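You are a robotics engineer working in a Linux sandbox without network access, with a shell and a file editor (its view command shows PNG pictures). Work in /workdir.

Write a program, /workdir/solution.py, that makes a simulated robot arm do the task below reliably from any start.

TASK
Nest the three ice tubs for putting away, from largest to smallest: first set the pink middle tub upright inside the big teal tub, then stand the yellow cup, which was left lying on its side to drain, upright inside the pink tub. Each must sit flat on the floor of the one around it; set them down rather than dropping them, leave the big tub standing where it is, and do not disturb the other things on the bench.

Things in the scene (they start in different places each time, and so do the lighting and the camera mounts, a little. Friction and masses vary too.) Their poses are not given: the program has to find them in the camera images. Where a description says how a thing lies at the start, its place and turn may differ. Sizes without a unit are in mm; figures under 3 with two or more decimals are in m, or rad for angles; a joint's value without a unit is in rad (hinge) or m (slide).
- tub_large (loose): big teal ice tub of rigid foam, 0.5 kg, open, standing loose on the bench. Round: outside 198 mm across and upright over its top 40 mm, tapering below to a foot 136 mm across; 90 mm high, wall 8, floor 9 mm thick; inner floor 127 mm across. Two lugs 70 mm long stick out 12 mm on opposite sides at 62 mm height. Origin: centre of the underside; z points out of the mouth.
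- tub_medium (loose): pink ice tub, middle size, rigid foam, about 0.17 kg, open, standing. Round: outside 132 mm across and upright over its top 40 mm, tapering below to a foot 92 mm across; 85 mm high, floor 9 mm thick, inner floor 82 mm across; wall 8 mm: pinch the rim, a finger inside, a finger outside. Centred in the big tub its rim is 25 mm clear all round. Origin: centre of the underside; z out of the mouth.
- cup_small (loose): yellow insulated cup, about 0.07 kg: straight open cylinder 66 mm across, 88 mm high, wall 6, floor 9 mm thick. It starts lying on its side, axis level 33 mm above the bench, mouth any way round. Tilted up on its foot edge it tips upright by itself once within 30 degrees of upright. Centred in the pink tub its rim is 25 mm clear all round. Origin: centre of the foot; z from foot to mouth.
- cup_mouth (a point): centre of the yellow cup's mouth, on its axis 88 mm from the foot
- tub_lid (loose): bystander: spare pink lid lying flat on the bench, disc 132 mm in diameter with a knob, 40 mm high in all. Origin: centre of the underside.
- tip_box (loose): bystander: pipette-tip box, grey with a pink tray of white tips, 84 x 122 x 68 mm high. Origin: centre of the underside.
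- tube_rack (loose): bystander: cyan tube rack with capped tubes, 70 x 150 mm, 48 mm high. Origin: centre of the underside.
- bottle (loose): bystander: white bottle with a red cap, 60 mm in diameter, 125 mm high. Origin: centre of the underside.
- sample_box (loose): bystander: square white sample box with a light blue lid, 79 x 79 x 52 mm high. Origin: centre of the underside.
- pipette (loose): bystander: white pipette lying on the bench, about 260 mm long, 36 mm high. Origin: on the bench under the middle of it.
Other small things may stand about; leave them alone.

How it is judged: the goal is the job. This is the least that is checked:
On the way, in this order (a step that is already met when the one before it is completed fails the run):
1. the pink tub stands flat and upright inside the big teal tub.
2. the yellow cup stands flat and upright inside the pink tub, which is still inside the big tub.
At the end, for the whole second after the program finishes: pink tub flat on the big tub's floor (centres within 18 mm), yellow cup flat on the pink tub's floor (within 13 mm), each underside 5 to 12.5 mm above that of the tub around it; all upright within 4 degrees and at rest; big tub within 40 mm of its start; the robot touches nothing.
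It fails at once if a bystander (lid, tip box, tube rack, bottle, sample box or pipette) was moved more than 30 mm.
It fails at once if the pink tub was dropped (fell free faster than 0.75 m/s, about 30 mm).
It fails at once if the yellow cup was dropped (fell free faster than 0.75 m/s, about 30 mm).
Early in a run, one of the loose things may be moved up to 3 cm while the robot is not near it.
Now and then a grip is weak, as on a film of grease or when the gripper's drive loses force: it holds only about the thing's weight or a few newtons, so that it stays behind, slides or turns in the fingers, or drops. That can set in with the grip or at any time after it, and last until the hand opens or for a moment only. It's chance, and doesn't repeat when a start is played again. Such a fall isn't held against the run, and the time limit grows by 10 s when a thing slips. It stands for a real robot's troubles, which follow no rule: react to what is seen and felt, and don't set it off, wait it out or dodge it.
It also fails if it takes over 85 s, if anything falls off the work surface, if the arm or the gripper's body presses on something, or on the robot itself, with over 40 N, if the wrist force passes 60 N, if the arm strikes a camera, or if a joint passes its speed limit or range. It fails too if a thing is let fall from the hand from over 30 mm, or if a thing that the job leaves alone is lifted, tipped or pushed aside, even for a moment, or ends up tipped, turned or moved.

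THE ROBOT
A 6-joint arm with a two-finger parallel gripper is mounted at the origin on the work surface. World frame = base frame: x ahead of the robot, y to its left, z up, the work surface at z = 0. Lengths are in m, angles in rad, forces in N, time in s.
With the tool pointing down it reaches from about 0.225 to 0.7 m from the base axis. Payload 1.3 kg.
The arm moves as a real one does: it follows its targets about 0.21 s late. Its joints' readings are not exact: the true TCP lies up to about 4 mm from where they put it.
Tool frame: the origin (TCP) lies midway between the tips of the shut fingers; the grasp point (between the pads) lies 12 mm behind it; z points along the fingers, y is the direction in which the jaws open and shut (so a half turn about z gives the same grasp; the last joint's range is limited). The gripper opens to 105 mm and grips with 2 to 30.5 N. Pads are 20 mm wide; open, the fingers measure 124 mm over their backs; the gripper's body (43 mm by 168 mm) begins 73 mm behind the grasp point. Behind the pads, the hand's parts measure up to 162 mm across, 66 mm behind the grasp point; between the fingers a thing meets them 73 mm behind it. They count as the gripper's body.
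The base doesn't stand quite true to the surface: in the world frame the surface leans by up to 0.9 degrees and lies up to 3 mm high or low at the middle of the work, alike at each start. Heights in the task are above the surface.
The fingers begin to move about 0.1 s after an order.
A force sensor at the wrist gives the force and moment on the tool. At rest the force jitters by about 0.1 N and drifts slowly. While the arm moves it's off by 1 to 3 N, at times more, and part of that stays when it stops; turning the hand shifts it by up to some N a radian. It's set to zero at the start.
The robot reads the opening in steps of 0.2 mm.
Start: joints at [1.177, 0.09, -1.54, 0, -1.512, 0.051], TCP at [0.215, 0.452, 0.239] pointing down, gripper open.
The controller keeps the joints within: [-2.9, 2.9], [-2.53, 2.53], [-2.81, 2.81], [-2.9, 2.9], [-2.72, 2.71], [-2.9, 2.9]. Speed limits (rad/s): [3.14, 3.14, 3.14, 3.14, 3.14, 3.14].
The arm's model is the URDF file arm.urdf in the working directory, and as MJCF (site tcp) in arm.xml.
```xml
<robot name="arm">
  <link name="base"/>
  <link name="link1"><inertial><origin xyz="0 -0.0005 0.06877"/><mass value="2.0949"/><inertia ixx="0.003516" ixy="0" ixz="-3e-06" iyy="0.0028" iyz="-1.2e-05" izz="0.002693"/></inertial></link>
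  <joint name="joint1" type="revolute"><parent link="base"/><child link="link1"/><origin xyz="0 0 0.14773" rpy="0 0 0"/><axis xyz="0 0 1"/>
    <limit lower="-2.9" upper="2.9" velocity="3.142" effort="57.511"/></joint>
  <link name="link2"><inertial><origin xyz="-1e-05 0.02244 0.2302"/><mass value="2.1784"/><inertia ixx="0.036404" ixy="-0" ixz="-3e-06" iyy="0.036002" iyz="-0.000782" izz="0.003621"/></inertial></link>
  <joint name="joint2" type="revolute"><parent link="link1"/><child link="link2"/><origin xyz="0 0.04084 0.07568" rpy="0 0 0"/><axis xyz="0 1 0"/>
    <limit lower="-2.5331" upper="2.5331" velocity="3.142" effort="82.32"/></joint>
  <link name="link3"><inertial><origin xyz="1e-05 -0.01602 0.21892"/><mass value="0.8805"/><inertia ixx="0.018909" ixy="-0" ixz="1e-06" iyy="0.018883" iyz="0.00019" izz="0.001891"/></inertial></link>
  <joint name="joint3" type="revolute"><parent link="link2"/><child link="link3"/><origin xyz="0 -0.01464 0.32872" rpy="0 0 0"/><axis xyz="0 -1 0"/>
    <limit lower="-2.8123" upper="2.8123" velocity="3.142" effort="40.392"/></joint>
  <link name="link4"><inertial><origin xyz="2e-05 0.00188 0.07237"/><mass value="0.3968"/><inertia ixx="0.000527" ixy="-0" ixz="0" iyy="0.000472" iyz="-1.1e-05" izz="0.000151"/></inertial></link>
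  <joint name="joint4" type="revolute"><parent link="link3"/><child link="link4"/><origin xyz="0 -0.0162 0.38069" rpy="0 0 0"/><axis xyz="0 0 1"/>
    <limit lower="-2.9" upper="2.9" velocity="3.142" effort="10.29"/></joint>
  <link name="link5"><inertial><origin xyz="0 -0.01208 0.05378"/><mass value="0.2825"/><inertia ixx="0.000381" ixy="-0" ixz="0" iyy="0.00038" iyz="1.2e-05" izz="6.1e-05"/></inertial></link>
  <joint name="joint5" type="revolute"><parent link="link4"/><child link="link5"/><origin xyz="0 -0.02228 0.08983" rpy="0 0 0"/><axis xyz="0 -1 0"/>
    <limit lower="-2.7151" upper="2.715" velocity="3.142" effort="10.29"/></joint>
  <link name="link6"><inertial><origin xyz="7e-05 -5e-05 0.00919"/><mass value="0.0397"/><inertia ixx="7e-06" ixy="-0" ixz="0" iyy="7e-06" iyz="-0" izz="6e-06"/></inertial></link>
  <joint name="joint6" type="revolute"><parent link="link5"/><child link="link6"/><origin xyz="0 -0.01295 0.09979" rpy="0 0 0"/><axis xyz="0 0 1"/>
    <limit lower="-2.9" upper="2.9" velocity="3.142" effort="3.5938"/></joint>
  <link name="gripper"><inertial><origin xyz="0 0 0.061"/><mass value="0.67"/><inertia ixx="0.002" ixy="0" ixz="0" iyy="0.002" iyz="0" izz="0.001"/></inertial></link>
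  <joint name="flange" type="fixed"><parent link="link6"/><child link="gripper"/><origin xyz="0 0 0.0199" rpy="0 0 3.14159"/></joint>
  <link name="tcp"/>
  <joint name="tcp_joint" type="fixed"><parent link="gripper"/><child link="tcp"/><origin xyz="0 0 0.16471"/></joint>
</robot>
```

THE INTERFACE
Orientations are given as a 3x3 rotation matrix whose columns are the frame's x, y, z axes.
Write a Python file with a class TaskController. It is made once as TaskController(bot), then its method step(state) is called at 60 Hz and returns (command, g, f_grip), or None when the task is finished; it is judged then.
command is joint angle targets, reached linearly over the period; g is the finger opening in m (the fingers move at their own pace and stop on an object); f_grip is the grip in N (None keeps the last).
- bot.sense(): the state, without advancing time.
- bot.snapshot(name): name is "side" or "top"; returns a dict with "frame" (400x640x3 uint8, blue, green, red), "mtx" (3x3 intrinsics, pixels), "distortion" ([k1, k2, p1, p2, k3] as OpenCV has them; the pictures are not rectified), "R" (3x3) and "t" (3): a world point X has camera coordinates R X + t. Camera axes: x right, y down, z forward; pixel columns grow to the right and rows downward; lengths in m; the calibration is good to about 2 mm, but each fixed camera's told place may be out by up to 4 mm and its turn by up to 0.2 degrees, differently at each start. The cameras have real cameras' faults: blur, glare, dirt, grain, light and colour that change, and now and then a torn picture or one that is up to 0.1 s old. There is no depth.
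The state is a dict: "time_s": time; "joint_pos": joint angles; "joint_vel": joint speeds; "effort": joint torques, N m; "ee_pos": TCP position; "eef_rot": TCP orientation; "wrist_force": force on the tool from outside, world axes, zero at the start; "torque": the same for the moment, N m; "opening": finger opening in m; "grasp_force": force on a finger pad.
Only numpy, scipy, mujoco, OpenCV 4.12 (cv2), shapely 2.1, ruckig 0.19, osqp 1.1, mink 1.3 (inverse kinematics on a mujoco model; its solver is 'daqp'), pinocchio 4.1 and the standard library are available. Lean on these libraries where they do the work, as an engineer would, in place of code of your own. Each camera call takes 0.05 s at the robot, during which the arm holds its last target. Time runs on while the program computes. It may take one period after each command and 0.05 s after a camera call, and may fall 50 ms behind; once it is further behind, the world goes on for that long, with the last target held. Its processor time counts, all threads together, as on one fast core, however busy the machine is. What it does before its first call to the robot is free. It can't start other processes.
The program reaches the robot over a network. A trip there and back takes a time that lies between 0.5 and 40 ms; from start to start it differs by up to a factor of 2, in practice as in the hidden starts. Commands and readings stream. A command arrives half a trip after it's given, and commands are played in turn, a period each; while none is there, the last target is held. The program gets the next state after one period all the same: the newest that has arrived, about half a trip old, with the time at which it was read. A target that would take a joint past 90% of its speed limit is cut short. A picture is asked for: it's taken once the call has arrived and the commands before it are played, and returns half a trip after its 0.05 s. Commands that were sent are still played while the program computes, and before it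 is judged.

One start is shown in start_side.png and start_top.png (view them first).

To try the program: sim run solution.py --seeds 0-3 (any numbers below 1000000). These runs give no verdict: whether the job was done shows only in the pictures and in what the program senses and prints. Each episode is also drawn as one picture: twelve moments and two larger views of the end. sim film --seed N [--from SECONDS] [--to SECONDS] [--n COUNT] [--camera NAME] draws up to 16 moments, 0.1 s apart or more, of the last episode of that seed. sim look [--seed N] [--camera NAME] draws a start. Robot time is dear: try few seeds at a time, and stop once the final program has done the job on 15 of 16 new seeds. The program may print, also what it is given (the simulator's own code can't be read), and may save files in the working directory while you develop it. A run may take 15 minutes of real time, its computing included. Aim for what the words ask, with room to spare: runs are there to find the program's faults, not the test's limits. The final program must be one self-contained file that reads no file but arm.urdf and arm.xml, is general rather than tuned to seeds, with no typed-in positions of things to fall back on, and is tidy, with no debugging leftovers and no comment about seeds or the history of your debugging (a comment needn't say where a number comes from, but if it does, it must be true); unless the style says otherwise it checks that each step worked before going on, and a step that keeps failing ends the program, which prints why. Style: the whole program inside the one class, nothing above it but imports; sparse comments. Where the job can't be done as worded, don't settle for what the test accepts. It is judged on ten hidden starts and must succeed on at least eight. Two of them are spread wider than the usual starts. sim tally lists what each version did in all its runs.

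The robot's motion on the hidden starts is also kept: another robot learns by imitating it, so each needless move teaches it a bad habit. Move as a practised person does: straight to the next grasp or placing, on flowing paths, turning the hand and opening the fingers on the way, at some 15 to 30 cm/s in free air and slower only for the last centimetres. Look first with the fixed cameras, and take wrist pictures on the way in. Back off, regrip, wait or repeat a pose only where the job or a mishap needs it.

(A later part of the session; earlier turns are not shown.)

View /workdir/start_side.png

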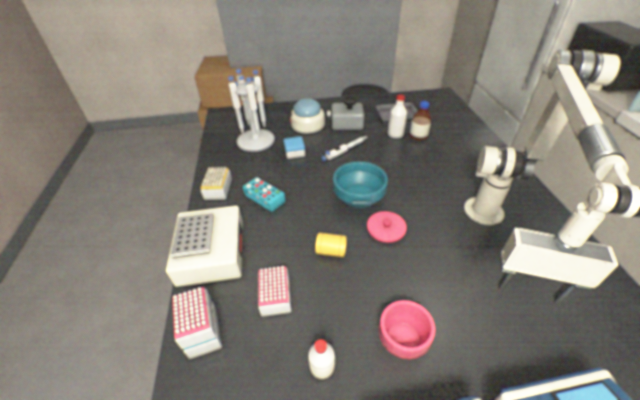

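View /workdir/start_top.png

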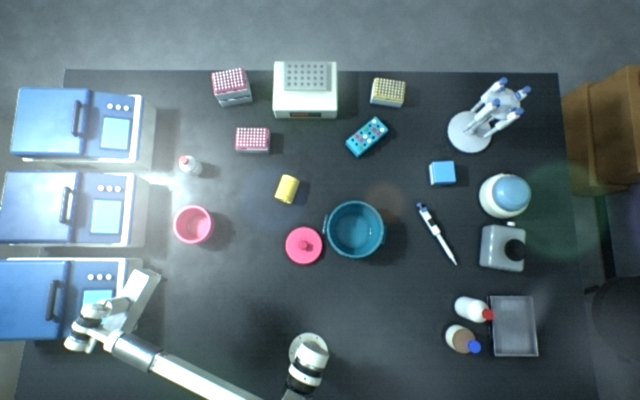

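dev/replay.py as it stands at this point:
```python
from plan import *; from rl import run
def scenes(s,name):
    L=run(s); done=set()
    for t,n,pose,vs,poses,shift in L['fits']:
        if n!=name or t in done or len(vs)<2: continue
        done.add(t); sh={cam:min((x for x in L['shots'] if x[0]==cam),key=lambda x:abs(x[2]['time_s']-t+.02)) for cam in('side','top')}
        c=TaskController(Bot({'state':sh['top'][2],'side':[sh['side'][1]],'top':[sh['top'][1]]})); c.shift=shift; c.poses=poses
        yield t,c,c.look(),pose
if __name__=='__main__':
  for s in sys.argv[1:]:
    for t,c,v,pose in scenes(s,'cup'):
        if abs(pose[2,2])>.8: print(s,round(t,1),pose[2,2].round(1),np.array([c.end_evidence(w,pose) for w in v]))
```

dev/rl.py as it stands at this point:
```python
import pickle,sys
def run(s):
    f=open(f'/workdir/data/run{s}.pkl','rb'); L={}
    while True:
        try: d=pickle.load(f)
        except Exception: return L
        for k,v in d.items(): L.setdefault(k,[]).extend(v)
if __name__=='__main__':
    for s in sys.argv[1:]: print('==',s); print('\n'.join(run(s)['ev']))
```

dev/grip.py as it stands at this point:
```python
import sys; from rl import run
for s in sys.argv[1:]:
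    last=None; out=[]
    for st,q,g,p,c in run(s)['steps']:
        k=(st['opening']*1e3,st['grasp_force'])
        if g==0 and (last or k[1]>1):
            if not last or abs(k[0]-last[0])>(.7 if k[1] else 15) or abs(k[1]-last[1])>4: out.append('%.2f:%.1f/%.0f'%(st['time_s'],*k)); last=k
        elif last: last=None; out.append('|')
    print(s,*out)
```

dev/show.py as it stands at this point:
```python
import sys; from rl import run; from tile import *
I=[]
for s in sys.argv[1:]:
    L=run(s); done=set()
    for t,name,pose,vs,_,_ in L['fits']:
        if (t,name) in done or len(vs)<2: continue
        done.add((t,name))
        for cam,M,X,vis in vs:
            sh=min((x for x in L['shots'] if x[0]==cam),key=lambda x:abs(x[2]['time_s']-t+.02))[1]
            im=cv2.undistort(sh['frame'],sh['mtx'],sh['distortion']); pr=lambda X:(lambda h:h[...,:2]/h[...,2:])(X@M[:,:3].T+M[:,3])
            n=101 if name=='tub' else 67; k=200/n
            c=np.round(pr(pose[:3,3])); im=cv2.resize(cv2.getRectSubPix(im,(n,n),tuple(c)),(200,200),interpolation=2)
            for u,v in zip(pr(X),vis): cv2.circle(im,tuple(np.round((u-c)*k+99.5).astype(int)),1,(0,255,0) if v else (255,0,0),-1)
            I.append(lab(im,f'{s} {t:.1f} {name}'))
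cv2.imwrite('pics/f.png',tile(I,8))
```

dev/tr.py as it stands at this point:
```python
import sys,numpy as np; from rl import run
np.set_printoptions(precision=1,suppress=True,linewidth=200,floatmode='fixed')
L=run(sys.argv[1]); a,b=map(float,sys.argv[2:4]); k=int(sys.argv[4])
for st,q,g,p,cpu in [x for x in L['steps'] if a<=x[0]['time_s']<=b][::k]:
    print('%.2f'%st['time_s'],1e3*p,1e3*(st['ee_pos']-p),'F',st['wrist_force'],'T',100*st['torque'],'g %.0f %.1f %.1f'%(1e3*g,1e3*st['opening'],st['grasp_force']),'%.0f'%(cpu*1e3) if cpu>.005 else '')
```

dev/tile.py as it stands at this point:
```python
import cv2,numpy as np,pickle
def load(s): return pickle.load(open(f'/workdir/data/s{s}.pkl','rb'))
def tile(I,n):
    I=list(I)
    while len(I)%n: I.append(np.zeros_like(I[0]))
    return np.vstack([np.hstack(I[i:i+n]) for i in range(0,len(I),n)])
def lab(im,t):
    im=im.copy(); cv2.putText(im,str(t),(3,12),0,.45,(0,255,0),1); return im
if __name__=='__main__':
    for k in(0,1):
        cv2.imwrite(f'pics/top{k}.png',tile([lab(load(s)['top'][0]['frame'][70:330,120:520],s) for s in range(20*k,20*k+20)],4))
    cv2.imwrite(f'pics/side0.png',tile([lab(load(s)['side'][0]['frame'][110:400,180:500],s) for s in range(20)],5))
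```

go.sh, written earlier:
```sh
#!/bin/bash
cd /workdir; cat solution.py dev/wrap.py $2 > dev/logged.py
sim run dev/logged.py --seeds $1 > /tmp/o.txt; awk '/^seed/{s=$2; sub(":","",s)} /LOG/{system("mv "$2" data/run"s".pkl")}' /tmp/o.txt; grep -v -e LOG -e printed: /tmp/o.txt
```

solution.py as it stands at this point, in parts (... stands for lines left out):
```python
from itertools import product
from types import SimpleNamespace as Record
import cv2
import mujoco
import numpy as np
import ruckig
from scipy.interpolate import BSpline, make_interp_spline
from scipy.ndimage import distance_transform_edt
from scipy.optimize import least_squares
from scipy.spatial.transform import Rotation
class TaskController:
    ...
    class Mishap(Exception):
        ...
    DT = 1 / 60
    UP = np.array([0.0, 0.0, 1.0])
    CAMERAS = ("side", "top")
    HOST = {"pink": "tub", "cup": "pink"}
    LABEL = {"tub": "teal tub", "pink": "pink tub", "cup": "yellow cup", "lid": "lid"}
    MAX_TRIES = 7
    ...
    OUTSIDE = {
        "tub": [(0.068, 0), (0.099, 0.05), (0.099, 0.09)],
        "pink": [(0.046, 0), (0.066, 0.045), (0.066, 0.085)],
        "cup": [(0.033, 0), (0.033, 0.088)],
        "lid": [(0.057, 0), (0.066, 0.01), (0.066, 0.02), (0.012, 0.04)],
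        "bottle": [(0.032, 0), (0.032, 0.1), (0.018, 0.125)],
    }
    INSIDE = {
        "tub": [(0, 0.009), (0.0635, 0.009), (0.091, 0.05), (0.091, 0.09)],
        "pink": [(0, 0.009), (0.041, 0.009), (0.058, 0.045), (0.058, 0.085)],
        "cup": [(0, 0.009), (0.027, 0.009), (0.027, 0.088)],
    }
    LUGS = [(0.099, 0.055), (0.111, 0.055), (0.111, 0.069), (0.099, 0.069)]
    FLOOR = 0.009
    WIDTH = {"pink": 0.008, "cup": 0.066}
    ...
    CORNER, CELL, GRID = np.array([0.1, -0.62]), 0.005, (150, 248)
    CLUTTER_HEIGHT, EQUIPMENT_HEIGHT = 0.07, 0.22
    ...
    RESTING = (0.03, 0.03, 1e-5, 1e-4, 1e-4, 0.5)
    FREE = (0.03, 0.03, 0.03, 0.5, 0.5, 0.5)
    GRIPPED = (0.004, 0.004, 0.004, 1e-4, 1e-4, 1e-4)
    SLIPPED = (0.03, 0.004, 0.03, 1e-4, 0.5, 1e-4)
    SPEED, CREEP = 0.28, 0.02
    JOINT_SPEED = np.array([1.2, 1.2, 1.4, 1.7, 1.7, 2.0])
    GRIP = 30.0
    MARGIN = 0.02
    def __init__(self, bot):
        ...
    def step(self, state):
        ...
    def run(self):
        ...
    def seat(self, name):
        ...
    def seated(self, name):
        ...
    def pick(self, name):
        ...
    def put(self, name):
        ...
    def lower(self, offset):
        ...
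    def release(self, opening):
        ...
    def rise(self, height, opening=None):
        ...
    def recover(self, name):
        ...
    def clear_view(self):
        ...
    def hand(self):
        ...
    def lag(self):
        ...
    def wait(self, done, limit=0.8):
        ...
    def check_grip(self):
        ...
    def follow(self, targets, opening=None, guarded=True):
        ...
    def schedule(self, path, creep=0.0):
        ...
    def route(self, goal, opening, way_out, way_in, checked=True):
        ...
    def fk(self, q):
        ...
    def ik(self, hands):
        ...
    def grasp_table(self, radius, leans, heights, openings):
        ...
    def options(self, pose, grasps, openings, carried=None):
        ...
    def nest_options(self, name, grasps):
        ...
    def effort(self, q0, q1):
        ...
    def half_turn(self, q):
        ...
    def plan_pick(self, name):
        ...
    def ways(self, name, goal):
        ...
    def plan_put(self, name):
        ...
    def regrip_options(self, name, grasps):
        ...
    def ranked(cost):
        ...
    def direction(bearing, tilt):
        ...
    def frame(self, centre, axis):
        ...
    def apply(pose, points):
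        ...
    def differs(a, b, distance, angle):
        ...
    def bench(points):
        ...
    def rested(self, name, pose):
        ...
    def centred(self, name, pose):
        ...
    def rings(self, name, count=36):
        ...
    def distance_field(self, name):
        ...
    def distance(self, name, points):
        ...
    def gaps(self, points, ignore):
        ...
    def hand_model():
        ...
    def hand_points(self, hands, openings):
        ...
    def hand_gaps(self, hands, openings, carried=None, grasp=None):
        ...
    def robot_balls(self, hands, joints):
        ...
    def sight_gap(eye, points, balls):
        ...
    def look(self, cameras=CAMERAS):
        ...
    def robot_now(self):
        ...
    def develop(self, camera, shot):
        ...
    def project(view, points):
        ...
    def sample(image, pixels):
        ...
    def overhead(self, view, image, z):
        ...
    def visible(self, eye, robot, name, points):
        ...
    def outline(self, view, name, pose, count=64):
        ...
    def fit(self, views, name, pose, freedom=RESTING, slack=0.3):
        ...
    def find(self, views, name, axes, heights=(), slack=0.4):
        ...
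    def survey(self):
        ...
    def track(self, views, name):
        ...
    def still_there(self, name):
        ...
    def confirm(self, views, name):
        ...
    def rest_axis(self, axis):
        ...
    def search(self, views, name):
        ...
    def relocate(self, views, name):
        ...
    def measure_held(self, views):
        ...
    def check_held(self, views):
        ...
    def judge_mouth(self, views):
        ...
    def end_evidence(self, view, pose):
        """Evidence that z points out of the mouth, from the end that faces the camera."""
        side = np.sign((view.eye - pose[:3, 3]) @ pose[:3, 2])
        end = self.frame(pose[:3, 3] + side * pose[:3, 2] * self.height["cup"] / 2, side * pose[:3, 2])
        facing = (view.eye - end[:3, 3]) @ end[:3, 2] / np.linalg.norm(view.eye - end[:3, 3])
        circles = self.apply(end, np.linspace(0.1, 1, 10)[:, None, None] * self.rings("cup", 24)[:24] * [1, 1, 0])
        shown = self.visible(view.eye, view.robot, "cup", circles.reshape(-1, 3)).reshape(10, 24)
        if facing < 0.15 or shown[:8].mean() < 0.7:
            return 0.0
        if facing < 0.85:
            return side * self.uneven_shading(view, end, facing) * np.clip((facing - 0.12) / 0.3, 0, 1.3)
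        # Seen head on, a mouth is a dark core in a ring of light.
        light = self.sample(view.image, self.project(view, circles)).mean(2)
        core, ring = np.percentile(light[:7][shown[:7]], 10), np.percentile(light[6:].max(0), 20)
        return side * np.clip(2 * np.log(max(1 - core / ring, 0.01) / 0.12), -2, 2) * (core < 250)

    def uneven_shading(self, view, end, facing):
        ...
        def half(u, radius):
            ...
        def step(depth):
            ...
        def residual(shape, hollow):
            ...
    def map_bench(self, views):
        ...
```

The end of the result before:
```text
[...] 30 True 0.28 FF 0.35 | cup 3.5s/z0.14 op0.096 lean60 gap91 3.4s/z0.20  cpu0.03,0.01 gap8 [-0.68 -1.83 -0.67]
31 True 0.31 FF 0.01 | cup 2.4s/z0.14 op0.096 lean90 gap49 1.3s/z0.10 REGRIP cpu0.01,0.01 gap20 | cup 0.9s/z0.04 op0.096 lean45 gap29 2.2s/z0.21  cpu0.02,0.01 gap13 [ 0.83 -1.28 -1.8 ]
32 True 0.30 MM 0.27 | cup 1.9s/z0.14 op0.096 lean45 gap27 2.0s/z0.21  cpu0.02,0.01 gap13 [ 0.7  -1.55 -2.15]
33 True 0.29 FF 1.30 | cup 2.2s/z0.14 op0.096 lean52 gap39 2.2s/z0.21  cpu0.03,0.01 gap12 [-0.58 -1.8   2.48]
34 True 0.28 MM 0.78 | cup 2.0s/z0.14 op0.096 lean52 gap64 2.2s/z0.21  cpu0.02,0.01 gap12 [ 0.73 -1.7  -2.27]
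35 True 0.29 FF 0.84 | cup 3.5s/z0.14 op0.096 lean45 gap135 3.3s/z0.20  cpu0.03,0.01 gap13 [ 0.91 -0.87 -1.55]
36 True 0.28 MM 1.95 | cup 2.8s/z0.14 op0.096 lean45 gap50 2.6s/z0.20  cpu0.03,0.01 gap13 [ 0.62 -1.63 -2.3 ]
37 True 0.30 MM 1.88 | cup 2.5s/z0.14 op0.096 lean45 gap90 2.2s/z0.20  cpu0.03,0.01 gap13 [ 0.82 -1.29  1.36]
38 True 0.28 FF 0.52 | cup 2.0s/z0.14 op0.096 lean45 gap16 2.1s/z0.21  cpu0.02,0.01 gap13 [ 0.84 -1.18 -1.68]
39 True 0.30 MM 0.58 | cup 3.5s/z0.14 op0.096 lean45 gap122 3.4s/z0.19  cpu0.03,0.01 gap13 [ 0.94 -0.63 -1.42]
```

```bash
cd /workdir; sed -i 's/np.percentile(light\[6:\].max(0), 20)/np.percentile(light[6:].max(0), 8)/' solution.py; python dev/replay.py 2 3 5 8 24; bash dev/go.sh 7,8,9,11,18; python dev/rl.py 7 8 9 11 18; python dev/grip.py 7 8 9 11 18; python dev/show.py 9 11 18
```

View /workdir/pics/f.png

```text
2 12.9 1.0 [0.24 2.  ]
2 15.4 1.0 [0.29 2.  ]
3 15.0 1.0 [1.95 2.  ]
3 18.1 1.0 [1.19 1.95]
5 14.9 1.0 [ 0. -2.]
5 15.0 -1.0 [0. 2.]
5 24.2 1.0 [-0.05  2.  ]
5 26.7 1.0 [-0.1  2. ]
8 14.2 1.0 [-0.14 -2.  ]
8 16.6 1.0 [ 0. -2.]
24 12.1 1.0 [0.48 2.  ]
24 14.5 1.0 [0.53 2.  ]
24 19.8 1.0 [0.22 0.  ]
seed 7: ran (23.97 s, 0.82 s of it while the program computed)
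  peaks (forces smoothed over 0.04 s; joint_speed as a share of its limit): {'wrist_N': 4.74, 'joint_speed': 0.46}
    12.7 s, yellow cup: it does not sit in the hand as planned
    Done: all three are nested.
seed 8: ran (25.72 s, 0.57 s of it while the program computed)
  peaks (forces smoothed over 0.04 s; joint_speed as a share of its limit): {'wrist_N': 6.9, 'joint_speed': 0.51}
    13.6 s, yellow cup: it does not sit in the hand as planned
    Done: all three are nested.
seed 9: ran (18.55 s, 0.62 s of it while the program computed)
  peaks (forces smoothed over 0.04 s; joint_speed as a share of its limit): {'wrist_N': 6.63, 'joint_speed': 0.62}
    Done: all three are nested.
seed 11: ran (18.32 s, 0.56 s of it while the program computed)
  peaks (forces smoothed over 0.04 s; joint_speed as a share of its limit): {'wrist_N': 8.68, 'joint_speed': 0.45}
    Done: all three are nested.
seed 18: ran (18.17 s, 0.72 s of it while the program computed)
  peaks (forces smoothed over 0.04 s; joint_speed as a share of its limit): {'wrist_N': 7.2, 'joint_speed': 0.35}
    6.4 s, pink tub: it does not sit in the hand as planned
    Done: all three are nested.
seed 7 drawn, picture: /workdir/pics/film_51_7.png
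seed 8 drawn, picture: /workdir/pics/film_51_8.png
seed 9 drawn, picture: /workdir/pics/film_51_9.png
seed 11 drawn, picture: /workdir/pics/film_51_11.png
seed 18 drawn, picture: /workdir/pics/film_51_18.png
5 run
== 7
0.12 find tub [ 620.6 -270.5   47.9] [-0. -0. 10.] 0.53 2.00
0.12 find lid [350.1  39.1  19.9] [ 0. -0. 10.] 0.97 2.00
0.12 find pink [381.3 391.1  40.4] [-0.  0. 10.] 0.92 2.00
0.12 find cup [647.   24.3  34.2] [ 9.3 -3.7 -0. ] 0.91 2.00
0.12   mouth side 0.12
0.12   mouth top -0.03
0.12 pick pink
1.70   fit pink rest ['side'] d [ 0.  -0.3  0. ] ang 0.0 score 0.39 seen 0.86 True
2.72 held w 7.9 lean 0 q [ 0.7  0.4 -1.6 -0.  -1.2 -0.3]
6.40   fit pink grip  d [2.  1.5 1.7] ang 0.0 score 0.44 seen 1.33 True
6.40   fit pink slip  d [2.8 2.3 3.3] ang 3.1 score 0.46 seen 1.33 True
6.40   fit tub rest  d [2.1 4.3 0. ] ang 0.0 score 0.22 seen 1.16 True
6.40 lower [  0.4   2.  -95.8] q [-0.5  0.8 -0.8  0.  -1.6 -0.5]
7.68 touch above 5.3 [ 621.6 -330.9   72.5]
7.97   fit pink free  d [1.3 5.8 7.3] ang 3.7 score 0.39 seen 0.95 True
7.97   fit pink rest  d [2.8 2.  0. ] ang 0.0 score 0.36 seen 0.92 True
7.97   fit cup rest  d [23.   8.8  0. ] ang 0.3 score 0.92 seen 2.00 True
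7.97   mouth side 0.03
7.97   mouth top -0.06
7.97 pick cup
9.90   fit cup rest ['side'] d [ 0.3 -0.4 -0. ] ang 0.1 score 0.44 seen 0.95 True
10.85 held w 64.6 lean 90 q [ 0.1  0.9 -1.   0.  -1.3  0.5]
12.66   fit cup grip  d [-0.3  2.6 -2.6] ang 0.0 score 0.30 seen 0.77 True
12.66   fit cup slip  d [ 0.2  0.9 -5.5] ang 8.9 score 0.37 seen 0.80 True
12.66   mouth side -1.02
12.66   mouth top 0.00
12.78   fit cup grip  d [-0.   0.3 -0.2] ang 0.0 score 0.36 seen 0.80 True
12.78   fit cup slip  d [-0.   0.5 -0. ] ang 0.1 score 0.36 seen 0.80 True
12.78   mouth side 1.08
12.78   mouth top 0.00
14.22   fit cup grip  d [ 0.2 -0.5  0.6] ang 0.0 score 0.27 seen 0.62 True
14.22   fit cup slip  d [0.4 0.1 1.3] ang 1.2 score 0.28 seen 0.62 True
14.22   mouth side 0.72
14.22   mouth top 0.00
14.22 lower [  0.    0.  -31.7] q [ 0.   0.4 -1.5 -0.2 -1.1  1.4]
15.28 touch above 0.6 [589.1 -51.7  33.8]
15.68   fit cup free  d [0.8 6.7 3.8] ang 13.2 score 0.38 seen 0.92 True
15.68   fit cup rest  d [0.7 2.  0. ] ang 1.5 score 0.32 seen 0.80 True
15.68   mouth side 0.64
15.68   mouth top 0.00
15.68 pick cup
17.44 held w 64.8 lean 45 q [ 0.4  0.5 -1.7 -0.9 -1.2  2.1]
19.97   fit cup grip  d [ 2.2  1.7 -5.4] ang 0.0 score 0.60 seen 1.47 True
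19.97   fit cup slip  d [ 2.8  1.1 -7.8] ang 0.1 score 0.60 seen 1.42 True
19.97   mouth side 0.61
19.97   mouth top 2.00
19.97   fit tub rest  d [-0.4 -1.3  0. ] ang 0.0 score 0.38 seen 1.53 True
19.97   fit pink rest  d [ 0.8 -1.3  0. ] ang 0.0 score 0.33 seen 0.89 True
19.97 lower [ -1.7  -3.5 -83.6] q [-0.7  0.6 -1.2  0.8 -1.3  1.5]
21.52 touch above -2.0 [ 629.7 -262.2   90.6]
22.62   fit cup free  d [ 2.6 -2.  -1. ] ang 7.5 score 0.60 seen 1.34 True
22.62   fit cup rest  d [ 2.  -0.8  0. ] ang 0.0 score 0.50 seen 1.36 True
22.62   mouth side 1.35
22.62   mouth top 2.00
== 8
0.12 find tub [550.    1.7  45.9] [ 0.  0. 10.] 0.79 2.00
0.12 find lid [355.8   5.4  20.1] [ 0.  0. 10.] 0.97 2.00
0.12 find pink [ 346.9 -270.1   44.2] [ 0.  0. 10.] 0.93 2.00
0.12 find cup [420.7 176.2  32.4] [-3.9  9.2 -0. ] 0.88 2.00
0.12   mouth side -0.77
0.12   mouth top 0.00
0.12 pick pink
3.41   fit pink rest ['side'] d [15.9  1.3  0. ] ang 0.0 score 0.40 seen 0.86 True
3.47   fit pink rest  d [15.2  1.  -0. ] ang 0.0 score 0.43 seen 0.97 True
4.72 held w 10.2 lean 0 q [-0.5  0.2 -1.8 -0.  -1.1  0.8]
7.22   fit pink grip  d [-1.7 -5.8  2.8] ang 0.0 score 0.45 seen 1.05 True
7.22   fit pink slip  d [-1.2 -7.7  2.4] ang 2.2 score 0.46 seen 1.05 True
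7.22   fit tub rest  d [-0.5 -1.2 -0. ] ang 0.0 score 0.28 seen 1.17 True
7.22 lower [  0.6   4.7 -96.9] q [ 0.1  0.5 -1.3 -0.  -1.4  1.4]
8.58 touch above 2.1 [611.   22.3  66.4]
8.88   fit pink free  d [-1.7  0.4  4.4] ang 4.9 score 0.35 seen 0.80 True
8.88   fit pink rest  d [-1.3 -2.7  0. ] ang 0.0 score 0.35 seen 0.77 True
8.88   fit cup rest  d [-0.2  0.6 -0. ] ang 0.1 score 0.88 seen 2.00 True
8.88   mouth side 0.72
8.88   mouth top 0.00
8.88 pick cup
10.33   fit cup rest ['side'] d [ 0.3  0.3 -0. ] ang 0.4 score 0.40 seen 1.00 True
11.30 held w 64.8 lean 60 q [ 0.1  0.3 -1.8  0.5 -1.2  1. ]
13.63   fit cup grip  d [-1.2 -3.1 -2. ] ang 0.0 score 0.44 seen 0.97 True
13.63   fit cup slip  d [-1.  -4.  -3.2] ang 1.6 score 0.46 seen 0.97 True
13.63   mouth side -0.08
13.63   mouth top -2.00
13.75   fit cup grip  d [-0.2 -0.5 -1.7] ang 0.0 score 0.46 seen 1.00 True
13.75   fit cup slip  d [-0.1 -1.2 -2.6] ang 1.4 score 0.45 seen 0.95 True
13.75   mouth side 0.06
13.75   mouth top 2.00
16.13   fit cup grip  d [ 2.2 -5.8  2.9] ang 0.0 score 0.70 seen 1.53 True
16.13   fit cup slip  d [ 1.9 -5.8  3.7] ang 2.6 score 0.71 seen 1.53 True
16.13   mouth side 1.10
16.13   mouth top 0.00
16.13 lower [  0.   0. -34.] q [-0.7  0.5 -1.4  0.5 -1.3  1.3]
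17.20 touch above -0.1 [ 527.7 -266.    24.9]
17.60   fit cup free  d [ 0.4 -0.9 -2.8] ang 4.8 score 0.91 seen 2.00 True
17.60   fit cup rest  d [ 0.5  0.5 -0. ] ang 0.6 score 0.87 seen 2.00 True
17.60   mouth side 1.15
17.60   mouth top 0.00
17.60 pick cup
19.53 held w 64.8 lean 52 q [-0.1  0.8 -1.3 -0.6 -1.4  2.2]
21.80   fit cup grip  d [-1.8 -3.2  4.2] ang 0.0 score 0.59 seen 1.36 True
21.80   fit cup slip  d [-1.8 -3.5  5.1] ang 0.9 score 0.59 seen 1.33 True
21.80   mouth side 1.95
21.80   mouth top 2.00
21.80   fit tub rest  d [0.1 0.5 0. ] ang 0.0 score 0.54 seen 1.55 True
21.80   fit pink rest  d [0.7 1.9 0. ] ang 0.0 score 0.45 seen 1.14 True
21.80 lower [  2.3   5.1 -93.4] q [-0.3  0.6 -1.2  0.8 -1.8  1. ]
23.26 touch above 0.8 [548.5  11.3  82.9]
24.36   fit cup free  d [-1.6 -1.5  2.1] ang 2.0 score 0.60 seen 1.31 True
24.36   fit cup rest  d [-1.5 -1.1  0. ] ang 0.0 score 0.59 seen 1.36 True
24.36   mouth side 0.20
24.36   mouth top 2.00
== 9
0.11 find tub [ 478.8 -330.6   47.7] [-0. -0. 10.] 0.80 2.00
0.11 find lid [354.9   6.8  20.1] [-0.  0. 10.] 0.95 2.00
0.11 find pink [380.5 239.5  41.2] [-0.  0. 10.] 0.68 2.00
0.11 find cup [593.    3.3  33.9] [ 5.1  8.6 -0. ] 0.91 2.00
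0.11   mouth side -1.01
0.11   mouth top 0.00
0.11 pick pink
1.63   fit pink rest ['side'] d [-12.9  20.7   0. ] ang 0.0 score 0.29 seen 0.72 True
1.68   fit pink rest  d [-7.8 17.5 -0. ] ang 0.0 score 0.22 seen 1.53 True
1.68   fit pink rest  d [-30.8  18.   -0. ] ang 0.0 score 0.22 seen 1.56 True
1.68   fit pink rest  d [-18.2  -2.7   0. ] ang 0.0 score 0.21 seen 1.55 True
1.68   fit pink rest  d [ 3.1 -2.7 -0. ] ang 0.0 score 0.22 seen 1.53 True
1.68   fit pink rest  d [15.7 17.2 -0. ] ang 0.0 score 0.23 seen 1.53 True
1.68   fit pink rest  d [ 3.6 38.4 -0. ] ang 0.0 score 0.24 seen 1.53 True
1.68   fit pink rest  d [-19.2  38.1  -0. ] ang 0.0 score 0.20 seen 1.56 True
3.82 held w 7.9 lean 0 q [ 0.5  0.  -2.  -0.  -1.1  0.5]
6.88   fit pink grip  d [ 2.8 -0.2 -2.9] ang 0.0 score 0.49 seen 1.39 True
6.88   fit pink slip  d [ 2.2 -3.4 -5.3] ang 2.8 score 0.49 seen 1.38 True
6.88   fit tub rest  d [ 0.2 -1.1  0. ] ang 0.0 score 0.44 seen 1.25 True
6.88 lower [ -2.3  -1.9 -90.7] q [-0.6  0.3 -1.5 -0.  -1.4  0.7]
8.51 touch above -3.7 [ 417.1 -349.1   67.8]
8.79   fit pink free  d [ 3.7 13.8  9.4] ang 8.8 score 0.36 seen 0.91 True
8.79   fit pink rest  d [1.7 9.6 0. ] ang 0.0 score 0.33 seen 0.89 True
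8.79   fit cup rest  d [-0.   0.4  0. ] ang 0.4 score 0.88 seen 2.00 True
8.79   mouth side 0.67
8.79   mouth top 0.00
8.79 pick cup
10.72   fit cup rest ['side'] d [-0.8 -0.2  0. ] ang 0.1 score 0.49 seen 1.00 True
11.71 held w 64.6 lean 45 q [-0.4  0.5 -1.7  0.9 -1.   1.2]
14.47   fit cup grip  d [4.  3.3 1.9] ang 0.0 score 0.63 seen 1.58 True
14.47   fit cup slip  d [4.3 4.4 3.3] ang 2.4 score 0.64 seen 1.56 True
14.47   mouth side 0.29
14.47   mouth top 2.00
14.47   fit tub rest  d [-0.1  1.2  0. ] ang 0.0 score 0.56 seen 1.55 True
14.47   fit pink rest  d [-0.3 -0.   0. ] ang 0.0 score 0.35 seen 0.84 True
14.47 lower [ -4.6  -3.8 -90.9] q [-0.9  0.3 -1.6  0.8 -1.3 -1.7]
16.09 touch above -2.9 [ 483.2 -322.1   82.4]
17.18   fit cup free  d [ 2.4 -0.9 -4.5] ang 2.0 score 0.53 seen 1.19 True
17.18   fit cup rest  d [ 2.4  0.1 -0. ] ang 0.0 score 0.45 seen 1.31 True
17.18   mouth side 0.81
17.18   mouth top 2.00
== 11
0.12 find tub [455.8  85.6  45. ] [-0.  0. 10.] 0.51 2.00
0.12 find lid [320.7 -61.6  20.4] [-0.  0. 10.] 0.81 1.67
0.12 find pink [ 479.1 -377.9   45.3] [-0.  0. 10.] 0.56 2.00
0.12 find cup [404.9 375.   30.9] [ 1.   9.9 -0. ] 0.91 2.00
0.12   mouth side -0.43
0.12   mouth top 0.01
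0.12 pick pink
3.66   fit pink rest ['side'] d [ -3.1 -23.4   0. ] ang 0.0 score 0.31 seen 0.72 True
3.72   fit pink rest  d [ -0.7 -21.8   0. ] ang 0.0 score 0.40 seen 1.06 True
5.00 held w 9.0 lean 0 q [-0.6  0.4 -1.5  0.  -1.2 -0.9]
7.75   fit pink grip  d [2.  4.1 4. ] ang 0.0 score 0.37 seen 1.30 True
7.75   fit pink slip  d [0.3 4.  5.6] ang 10.1 score 0.40 seen 1.28 True
7.75   fit tub rest  d [-1.1 -4.4 -0. ] ang 0.0 score 0.32 seen 1.28 True
7.75 lower [ -3.3  -7.7 -97.9] q [ 0.3 -0.2 -2.   0.  -1.3 -1. ]
9.11 touch above 4.2 [393.1  94.4  66.3]
9.41   fit pink free  d [-4.7 -3.8  1.1] ang 5.6 score 0.36 seen 0.98 True
9.41   fit pink rest  d [-3.2 -2.6  0. ] ang 0.0 score 0.38 seen 1.03 True
9.41   fit cup rest  d [-0.1  1.6 -0. ] ang 0.4 score 0.90 seen 2.00 True
9.41   mouth side 0.80
9.41   mouth top -0.07
9.41 pick cup
11.01   fit cup rest ['side'] d [ 0.9  0.  -0. ] ang 0.1 score 0.47 seen 1.00 True
12.01 held w 64.6 lean 60 q [ 0.5  0.2 -2.   0.6 -0.8 -1.4]
14.38   fit cup grip  d [-3.4 -3.3 -4.3] ang 0.0 score 0.32 seen 1.06 True
14.38   fit cup slip  d [-3.6 -2.  -5.2] ang 3.7 score 0.36 seen 0.98 True
14.38   mouth side 1.95
14.38   mouth top 1.41
14.38   fit tub rest  d [2.9 2.8 0. ] ang 0.0 score 0.37 seen 1.42 True
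14.38   fit pink rest  d [7.1 6.6 0. ] ang 0.0 score 0.22 seen 1.03 True
14.38 lower [ 10.4   9.6 -84.9] q [ 0.7  0.1 -2.1 -1.  -1.4 -1. ]
15.91 touch above -1.3 [467.5  80.3  89.7]
17.02   fit cup free  d [ 4.  11.4  0.8] ang 8.6 score 0.14 seen 0.83 True
17.02   fit cup rest  d [ 1.2 10.1 -0. ] ang 0.0 score 0.12 seen 0.83 True
17.02   mouth side 0.00
17.02   mouth top 1.52
== 18
0.12 find tub [567.   64.9  45.6] [ 0.  0. 10.] 0.75 2.00
0.12 find lid [386.5  41.   20. ] [-0.  0. 10.] 0.89 1.83
0.12 find pink [ 583.2 -202.9   44.7] [-0. -0. 10.] 0.80 2.00
0.12 find cup [573.6 378.5  31.8] [-3.7  9.3 -0. ] 0.84 2.00
0.12   mouth side 0.41
0.12   mouth top -0.04
0.12 pick pink
3.23   fit pink rest ['side'] d [ 0.1 -0.3  0. ] ang 0.0 score 0.31 seen 0.89 True
4.23 held w 9.3 lean 0 q [-0.2  0.4 -1.5  0.  -1.2 -0.7]
6.38   fit pink grip  d [-3.   3.   0.3] ang 0.0 score 0.39 seen 1.11 True
6.38   fit pink slip  d [-3.7  2.1 -0.6] ang 7.6 score 0.45 seen 1.09 True
6.50   fit pink grip  d [-0.2  0.6  0.4] ang 0.0 score 0.46 seen 1.09 True
6.50   fit pink slip  d [-0.3  0.8  0.7] ang 0.8 score 0.47 seen 1.09 True
7.50   fit pink grip  d [-1.3  0.5 -1.3] ang 0.0 score 0.47 seen 1.16 True
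7.50   fit pink slip  d [-1.4 -0.1 -2.5] ang 1.0 score 0.47 seen 1.16 True
7.50   fit tub rest  d [1.7 1.5 0. ] ang 0.0 score 0.28 seen 1.31 True
7.50 lower [  3.3   0.3 -91.8] q [ 0.2  0.1 -1.7  0.1 -1.2 -0.6]
8.68 touch above 7.9 [529.  104.3  76.1]
8.97   fit pink free  d [2.2 0.5 4.9] ang 9.5 score 0.39 seen 0.86 True
8.97   fit pink rest  d [6.7 0.5 0. ] ang 0.0 score 0.35 seen 0.84 True
8.97   fit cup rest  d [15.6 -1.4  0. ] ang 0.1 score 0.81 seen 2.00 True
8.97   mouth side 0.59
8.97   mouth top 0.07
8.97 pick cup
10.75   fit cup rest ['side'] d [ 1.5 -0.5  0. ] ang 2.1 score 0.23 seen 0.50 True
11.72 held w 64.6 lean 60 q [ 0.8  1.1 -0.7 -0.5 -1.5 -1.1]
14.23   fit cup grip  d [-0.5  2.5 -4.5] ang 0.0 score 0.58 seen 1.41 True
14.23   fit cup slip  d [-0.4  2.7 -5.3] ang 1.4 score 0.60 seen 1.36 True
14.23   mouth side 1.88
14.23   mouth top 2.00
14.23   fit tub rest  d [-2.6 -1.4 -0. ] ang 0.0 score 0.45 seen 1.53 True
14.23   fit pink rest  d [-2.3  0.2 -0. ] ang 0.0 score 0.40 seen 1.17 True
14.23 lower [ -1.9  -3.  -84.6] q [-0.2  0.9 -0.9  0.8 -2.  -2.1]
15.71 touch above -0.4 [569.1  71.6  91.8]
16.81   fit cup free  d [2.  3.1 1.6] ang 5.5 score 0.55 seen 1.27 True
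16.81   fit cup rest  d [0.8 1.4 0. ] ang 0.0 score 0.50 seen 1.36 True
16.81   mouth side 1.49
16.81   mouth top 2.00
7 2.70:8.8/2 2.72:7.9/30 6.57:7.9/24 6.58:7.9/19 6.67:7.9/30 | 10.85:64.6/30 | 17.44:64.8/30 |
8 4.65:23.4/2 4.67:19.8/0 4.68:16.1/0 4.70:12.3/0 4.72:10.2/28 4.73:8.8/29 4.75:8.4/35 4.77:8.2/30 | 11.30:64.8/30 | 19.53:64.8/30 |
9 3.80:8.8/14 3.82:7.9/30 | 11.71:64.6/30 |
11 5.00:9.0/24 5.02:8.4/32 | 12.01:64.6/30 |
18 4.23:9.3/30 4.72:9.2/24 4.73:9.3/18 4.77:9.0/30 | 11.72:64.6/30 |
```

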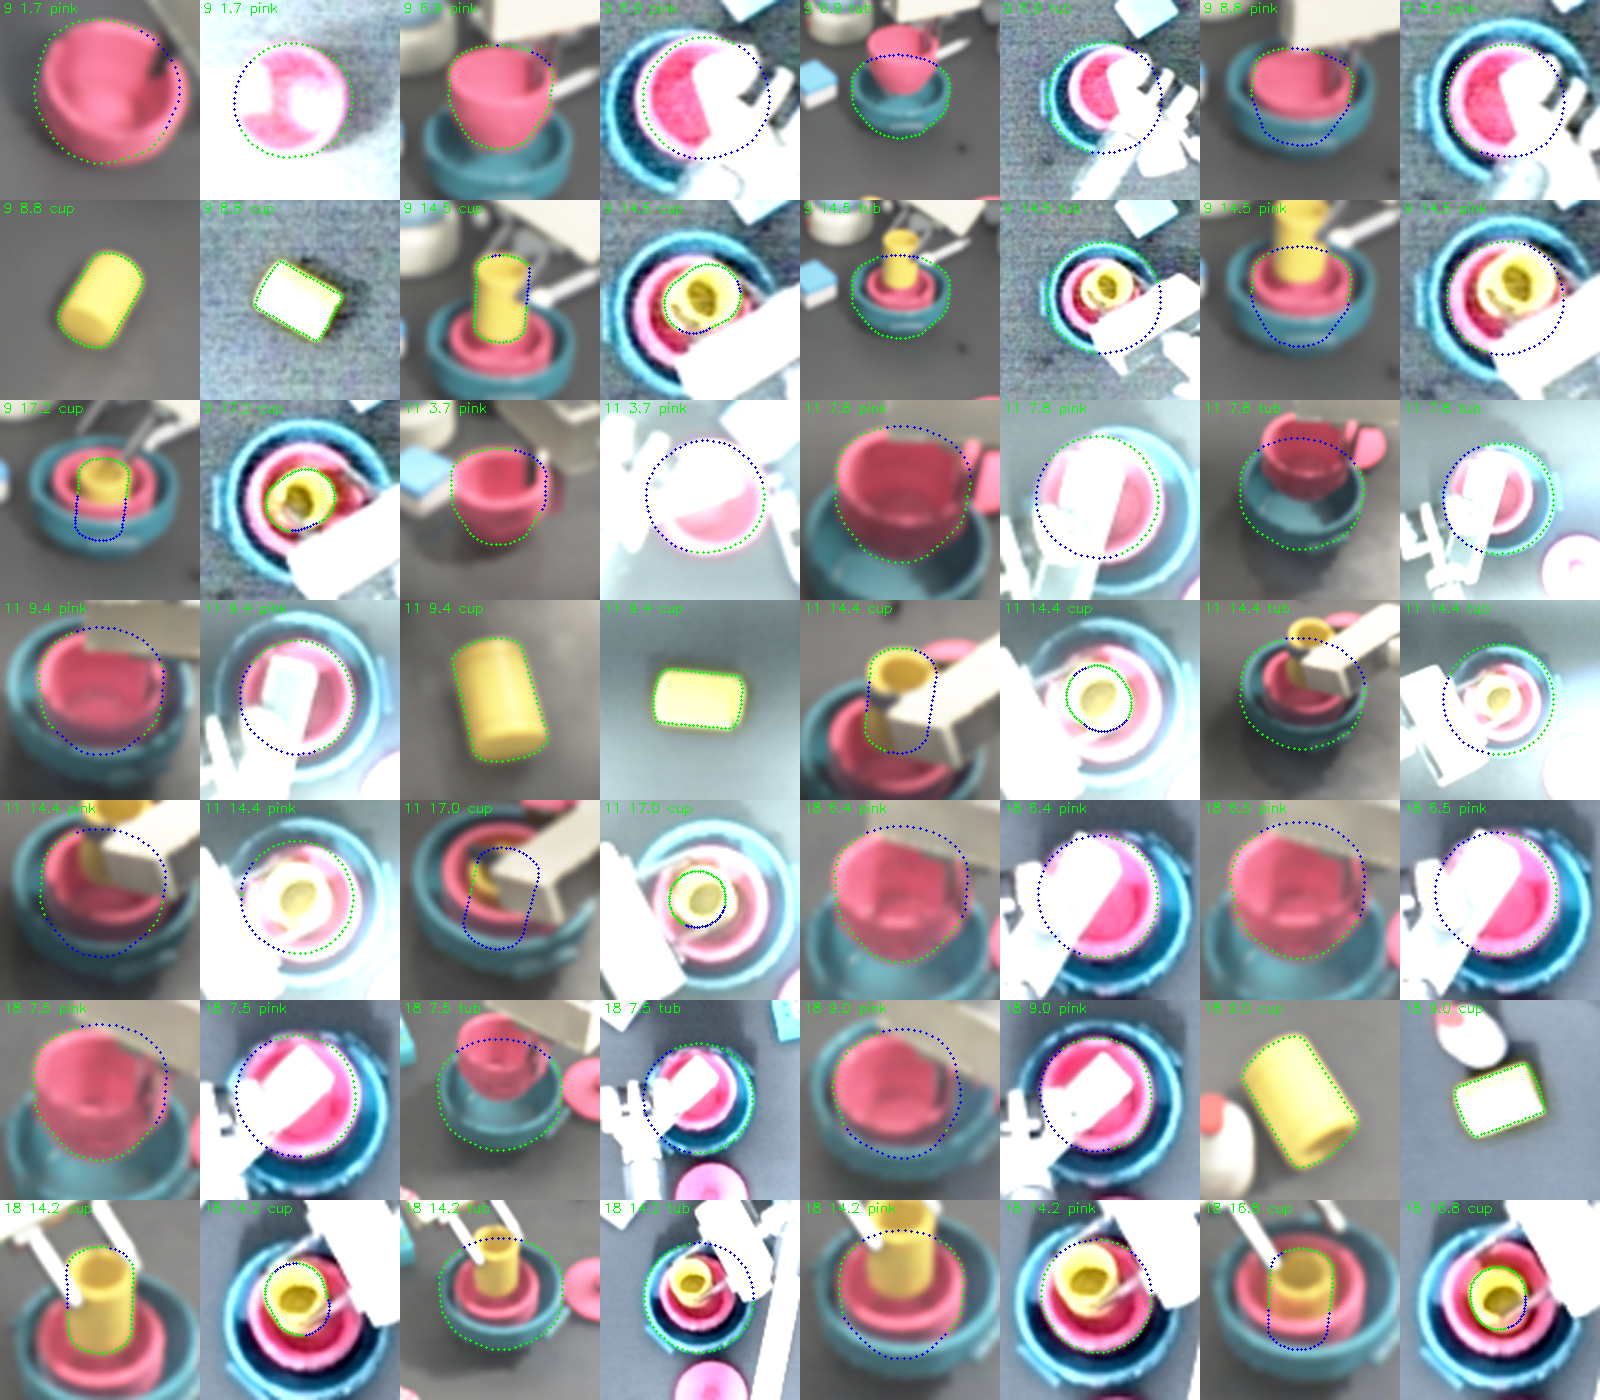

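```bash
cd /workdir; python dev/tr.py 9 1.2 3.9 8; python - <<'E'
import sys; sys.path.insert(0,'dev')
from rl import run; from tile import *
L=run(9); I=[lab(x[1]['frame'],f"{x[2]['time_s']:.2f}") for x in L['shots'][:4]]
cv2.imwrite('pics/g.png',tile(I,2))
E
```

View /workdir/pics/g.png

```text
1.20 [322.0 354.4 171.5] [-40.2  39.3  26.0] F [-1.3 -0.3  0.8] T [ 0.8 -0.8  1.3] g 50 85.8 0.0 
1.33 [346.9 331.9 155.4] [-40.2  39.4  27.2] F [ 0.2 -0.3 -0.3] T [ 1.0 -0.6  1.4] g 50 56.9 0.0 
1.47 [369.3 311.7 134.1] [-37.3  37.6  35.7] F [-0.3 -0.0 -0.7] T [ 0.5 -1.4  2.6] g 50 50.5 0.0 
1.82 [376.9 304.8 116.9] [-2.8  4.6  8.6] F [-1.1 -2.2 -0.0] T [-0.5 -2.6  4.0] g 50 50.0 0.0 
1.95 [376.9 304.8 123.9] [-0.6  1.9 -3.2] F [-1.6 -1.7 -0.4] T [ 0.8 -1.9  3.9] g 50 50.0 0.0 
2.08 [376.9 304.5 147.4] [ -1.1   0.5 -27.1] F [-1.6 -1.1 -0.5] T [ 0.8 -1.5  4.5] g 50 50.0 0.0 
2.22 [376.7 299.4 176.9] [ -2.2   3.6 -46.4] F [-1.3 -0.9 -0.9] T [ 0.7 -1.3  4.1] g 50 50.0 0.0 
2.35 [375.9 276.6 175.8] [  0.2  24.9 -20.4] F [-1.1 -1.2  0.5] T [ 4.0 -2.4  4.0] g 50 50.0 0.0 
2.48 [374.6 243.3 159.3] [ 3.3 46.3 11.6] F [-1.4 -0.3  1.2] T [ 5.2 -2.1  4.3] g 50 50.0 0.0 
2.62 [373.4 211.4 141.4] [ 3.7 51.6 25.3] F [-1.4 -1.4  0.8] T [ 2.0 -0.8  4.5] g 50 50.0 0.0 
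2.75 [372.8 197.2 115.0] [ 3.1 35.4 37.4] F [-1.3 -1.9  0.7] T [-2.0 -1.2  3.9] g 50 50.0 0.0 
2.88 [372.7 195.2  86.0] [ 2.5 15.5 45.6] F [-1.0 -0.9  0.9] T [-2.8 -0.7  3.8] g 50 50.0 0.0 
3.02 [372.7 195.1  65.8] [ 2.3  5.9 41.8] F [-1.7 -1.7  0.1] T [-0.6 -1.3  3.6] g 50 50.0 0.0 
3.15 [372.7 195.1  57.0] [ 1.9  2.4 27.5] F [-1.8 -1.3 -0.7] T [ 0.1 -1.6  3.5] g 50 50.0 0.0 
3.28 [372.7 195.0  55.3] [ 1.5  1.2 13.6] F [-1.3 -1.2 -0.2] T [ 0.4 -1.2  4.4] g 50 50.0 0.0 
3.42 [372.7 195.0  55.2] [0.8 0.6 5.2] F [-1.6 -1.4 -0.2] T [ 0.8 -0.8  4.3] g 50 50.0 0.0 
3.55 [372.7 195.0  55.2] [0.5 0.4 2.0] F [-1.4 -1.7 -0.3] T [ 1.7 -0.7  4.8] g 0 50.0 0.0 
3.68 [372.7 195.0  55.2] [0.3 0.3 0.9] F [-1.6 -1.4 -0.2] T [ 0.7 -0.9  3.9] g 0 34.2 0.0 
3.82 [372.7 195.0  55.3] [0.1 0.1 0.4] F [-3.9 -1.0  1.8] T [16.5 24.7  6.5] g 0 7.9 29.7
```

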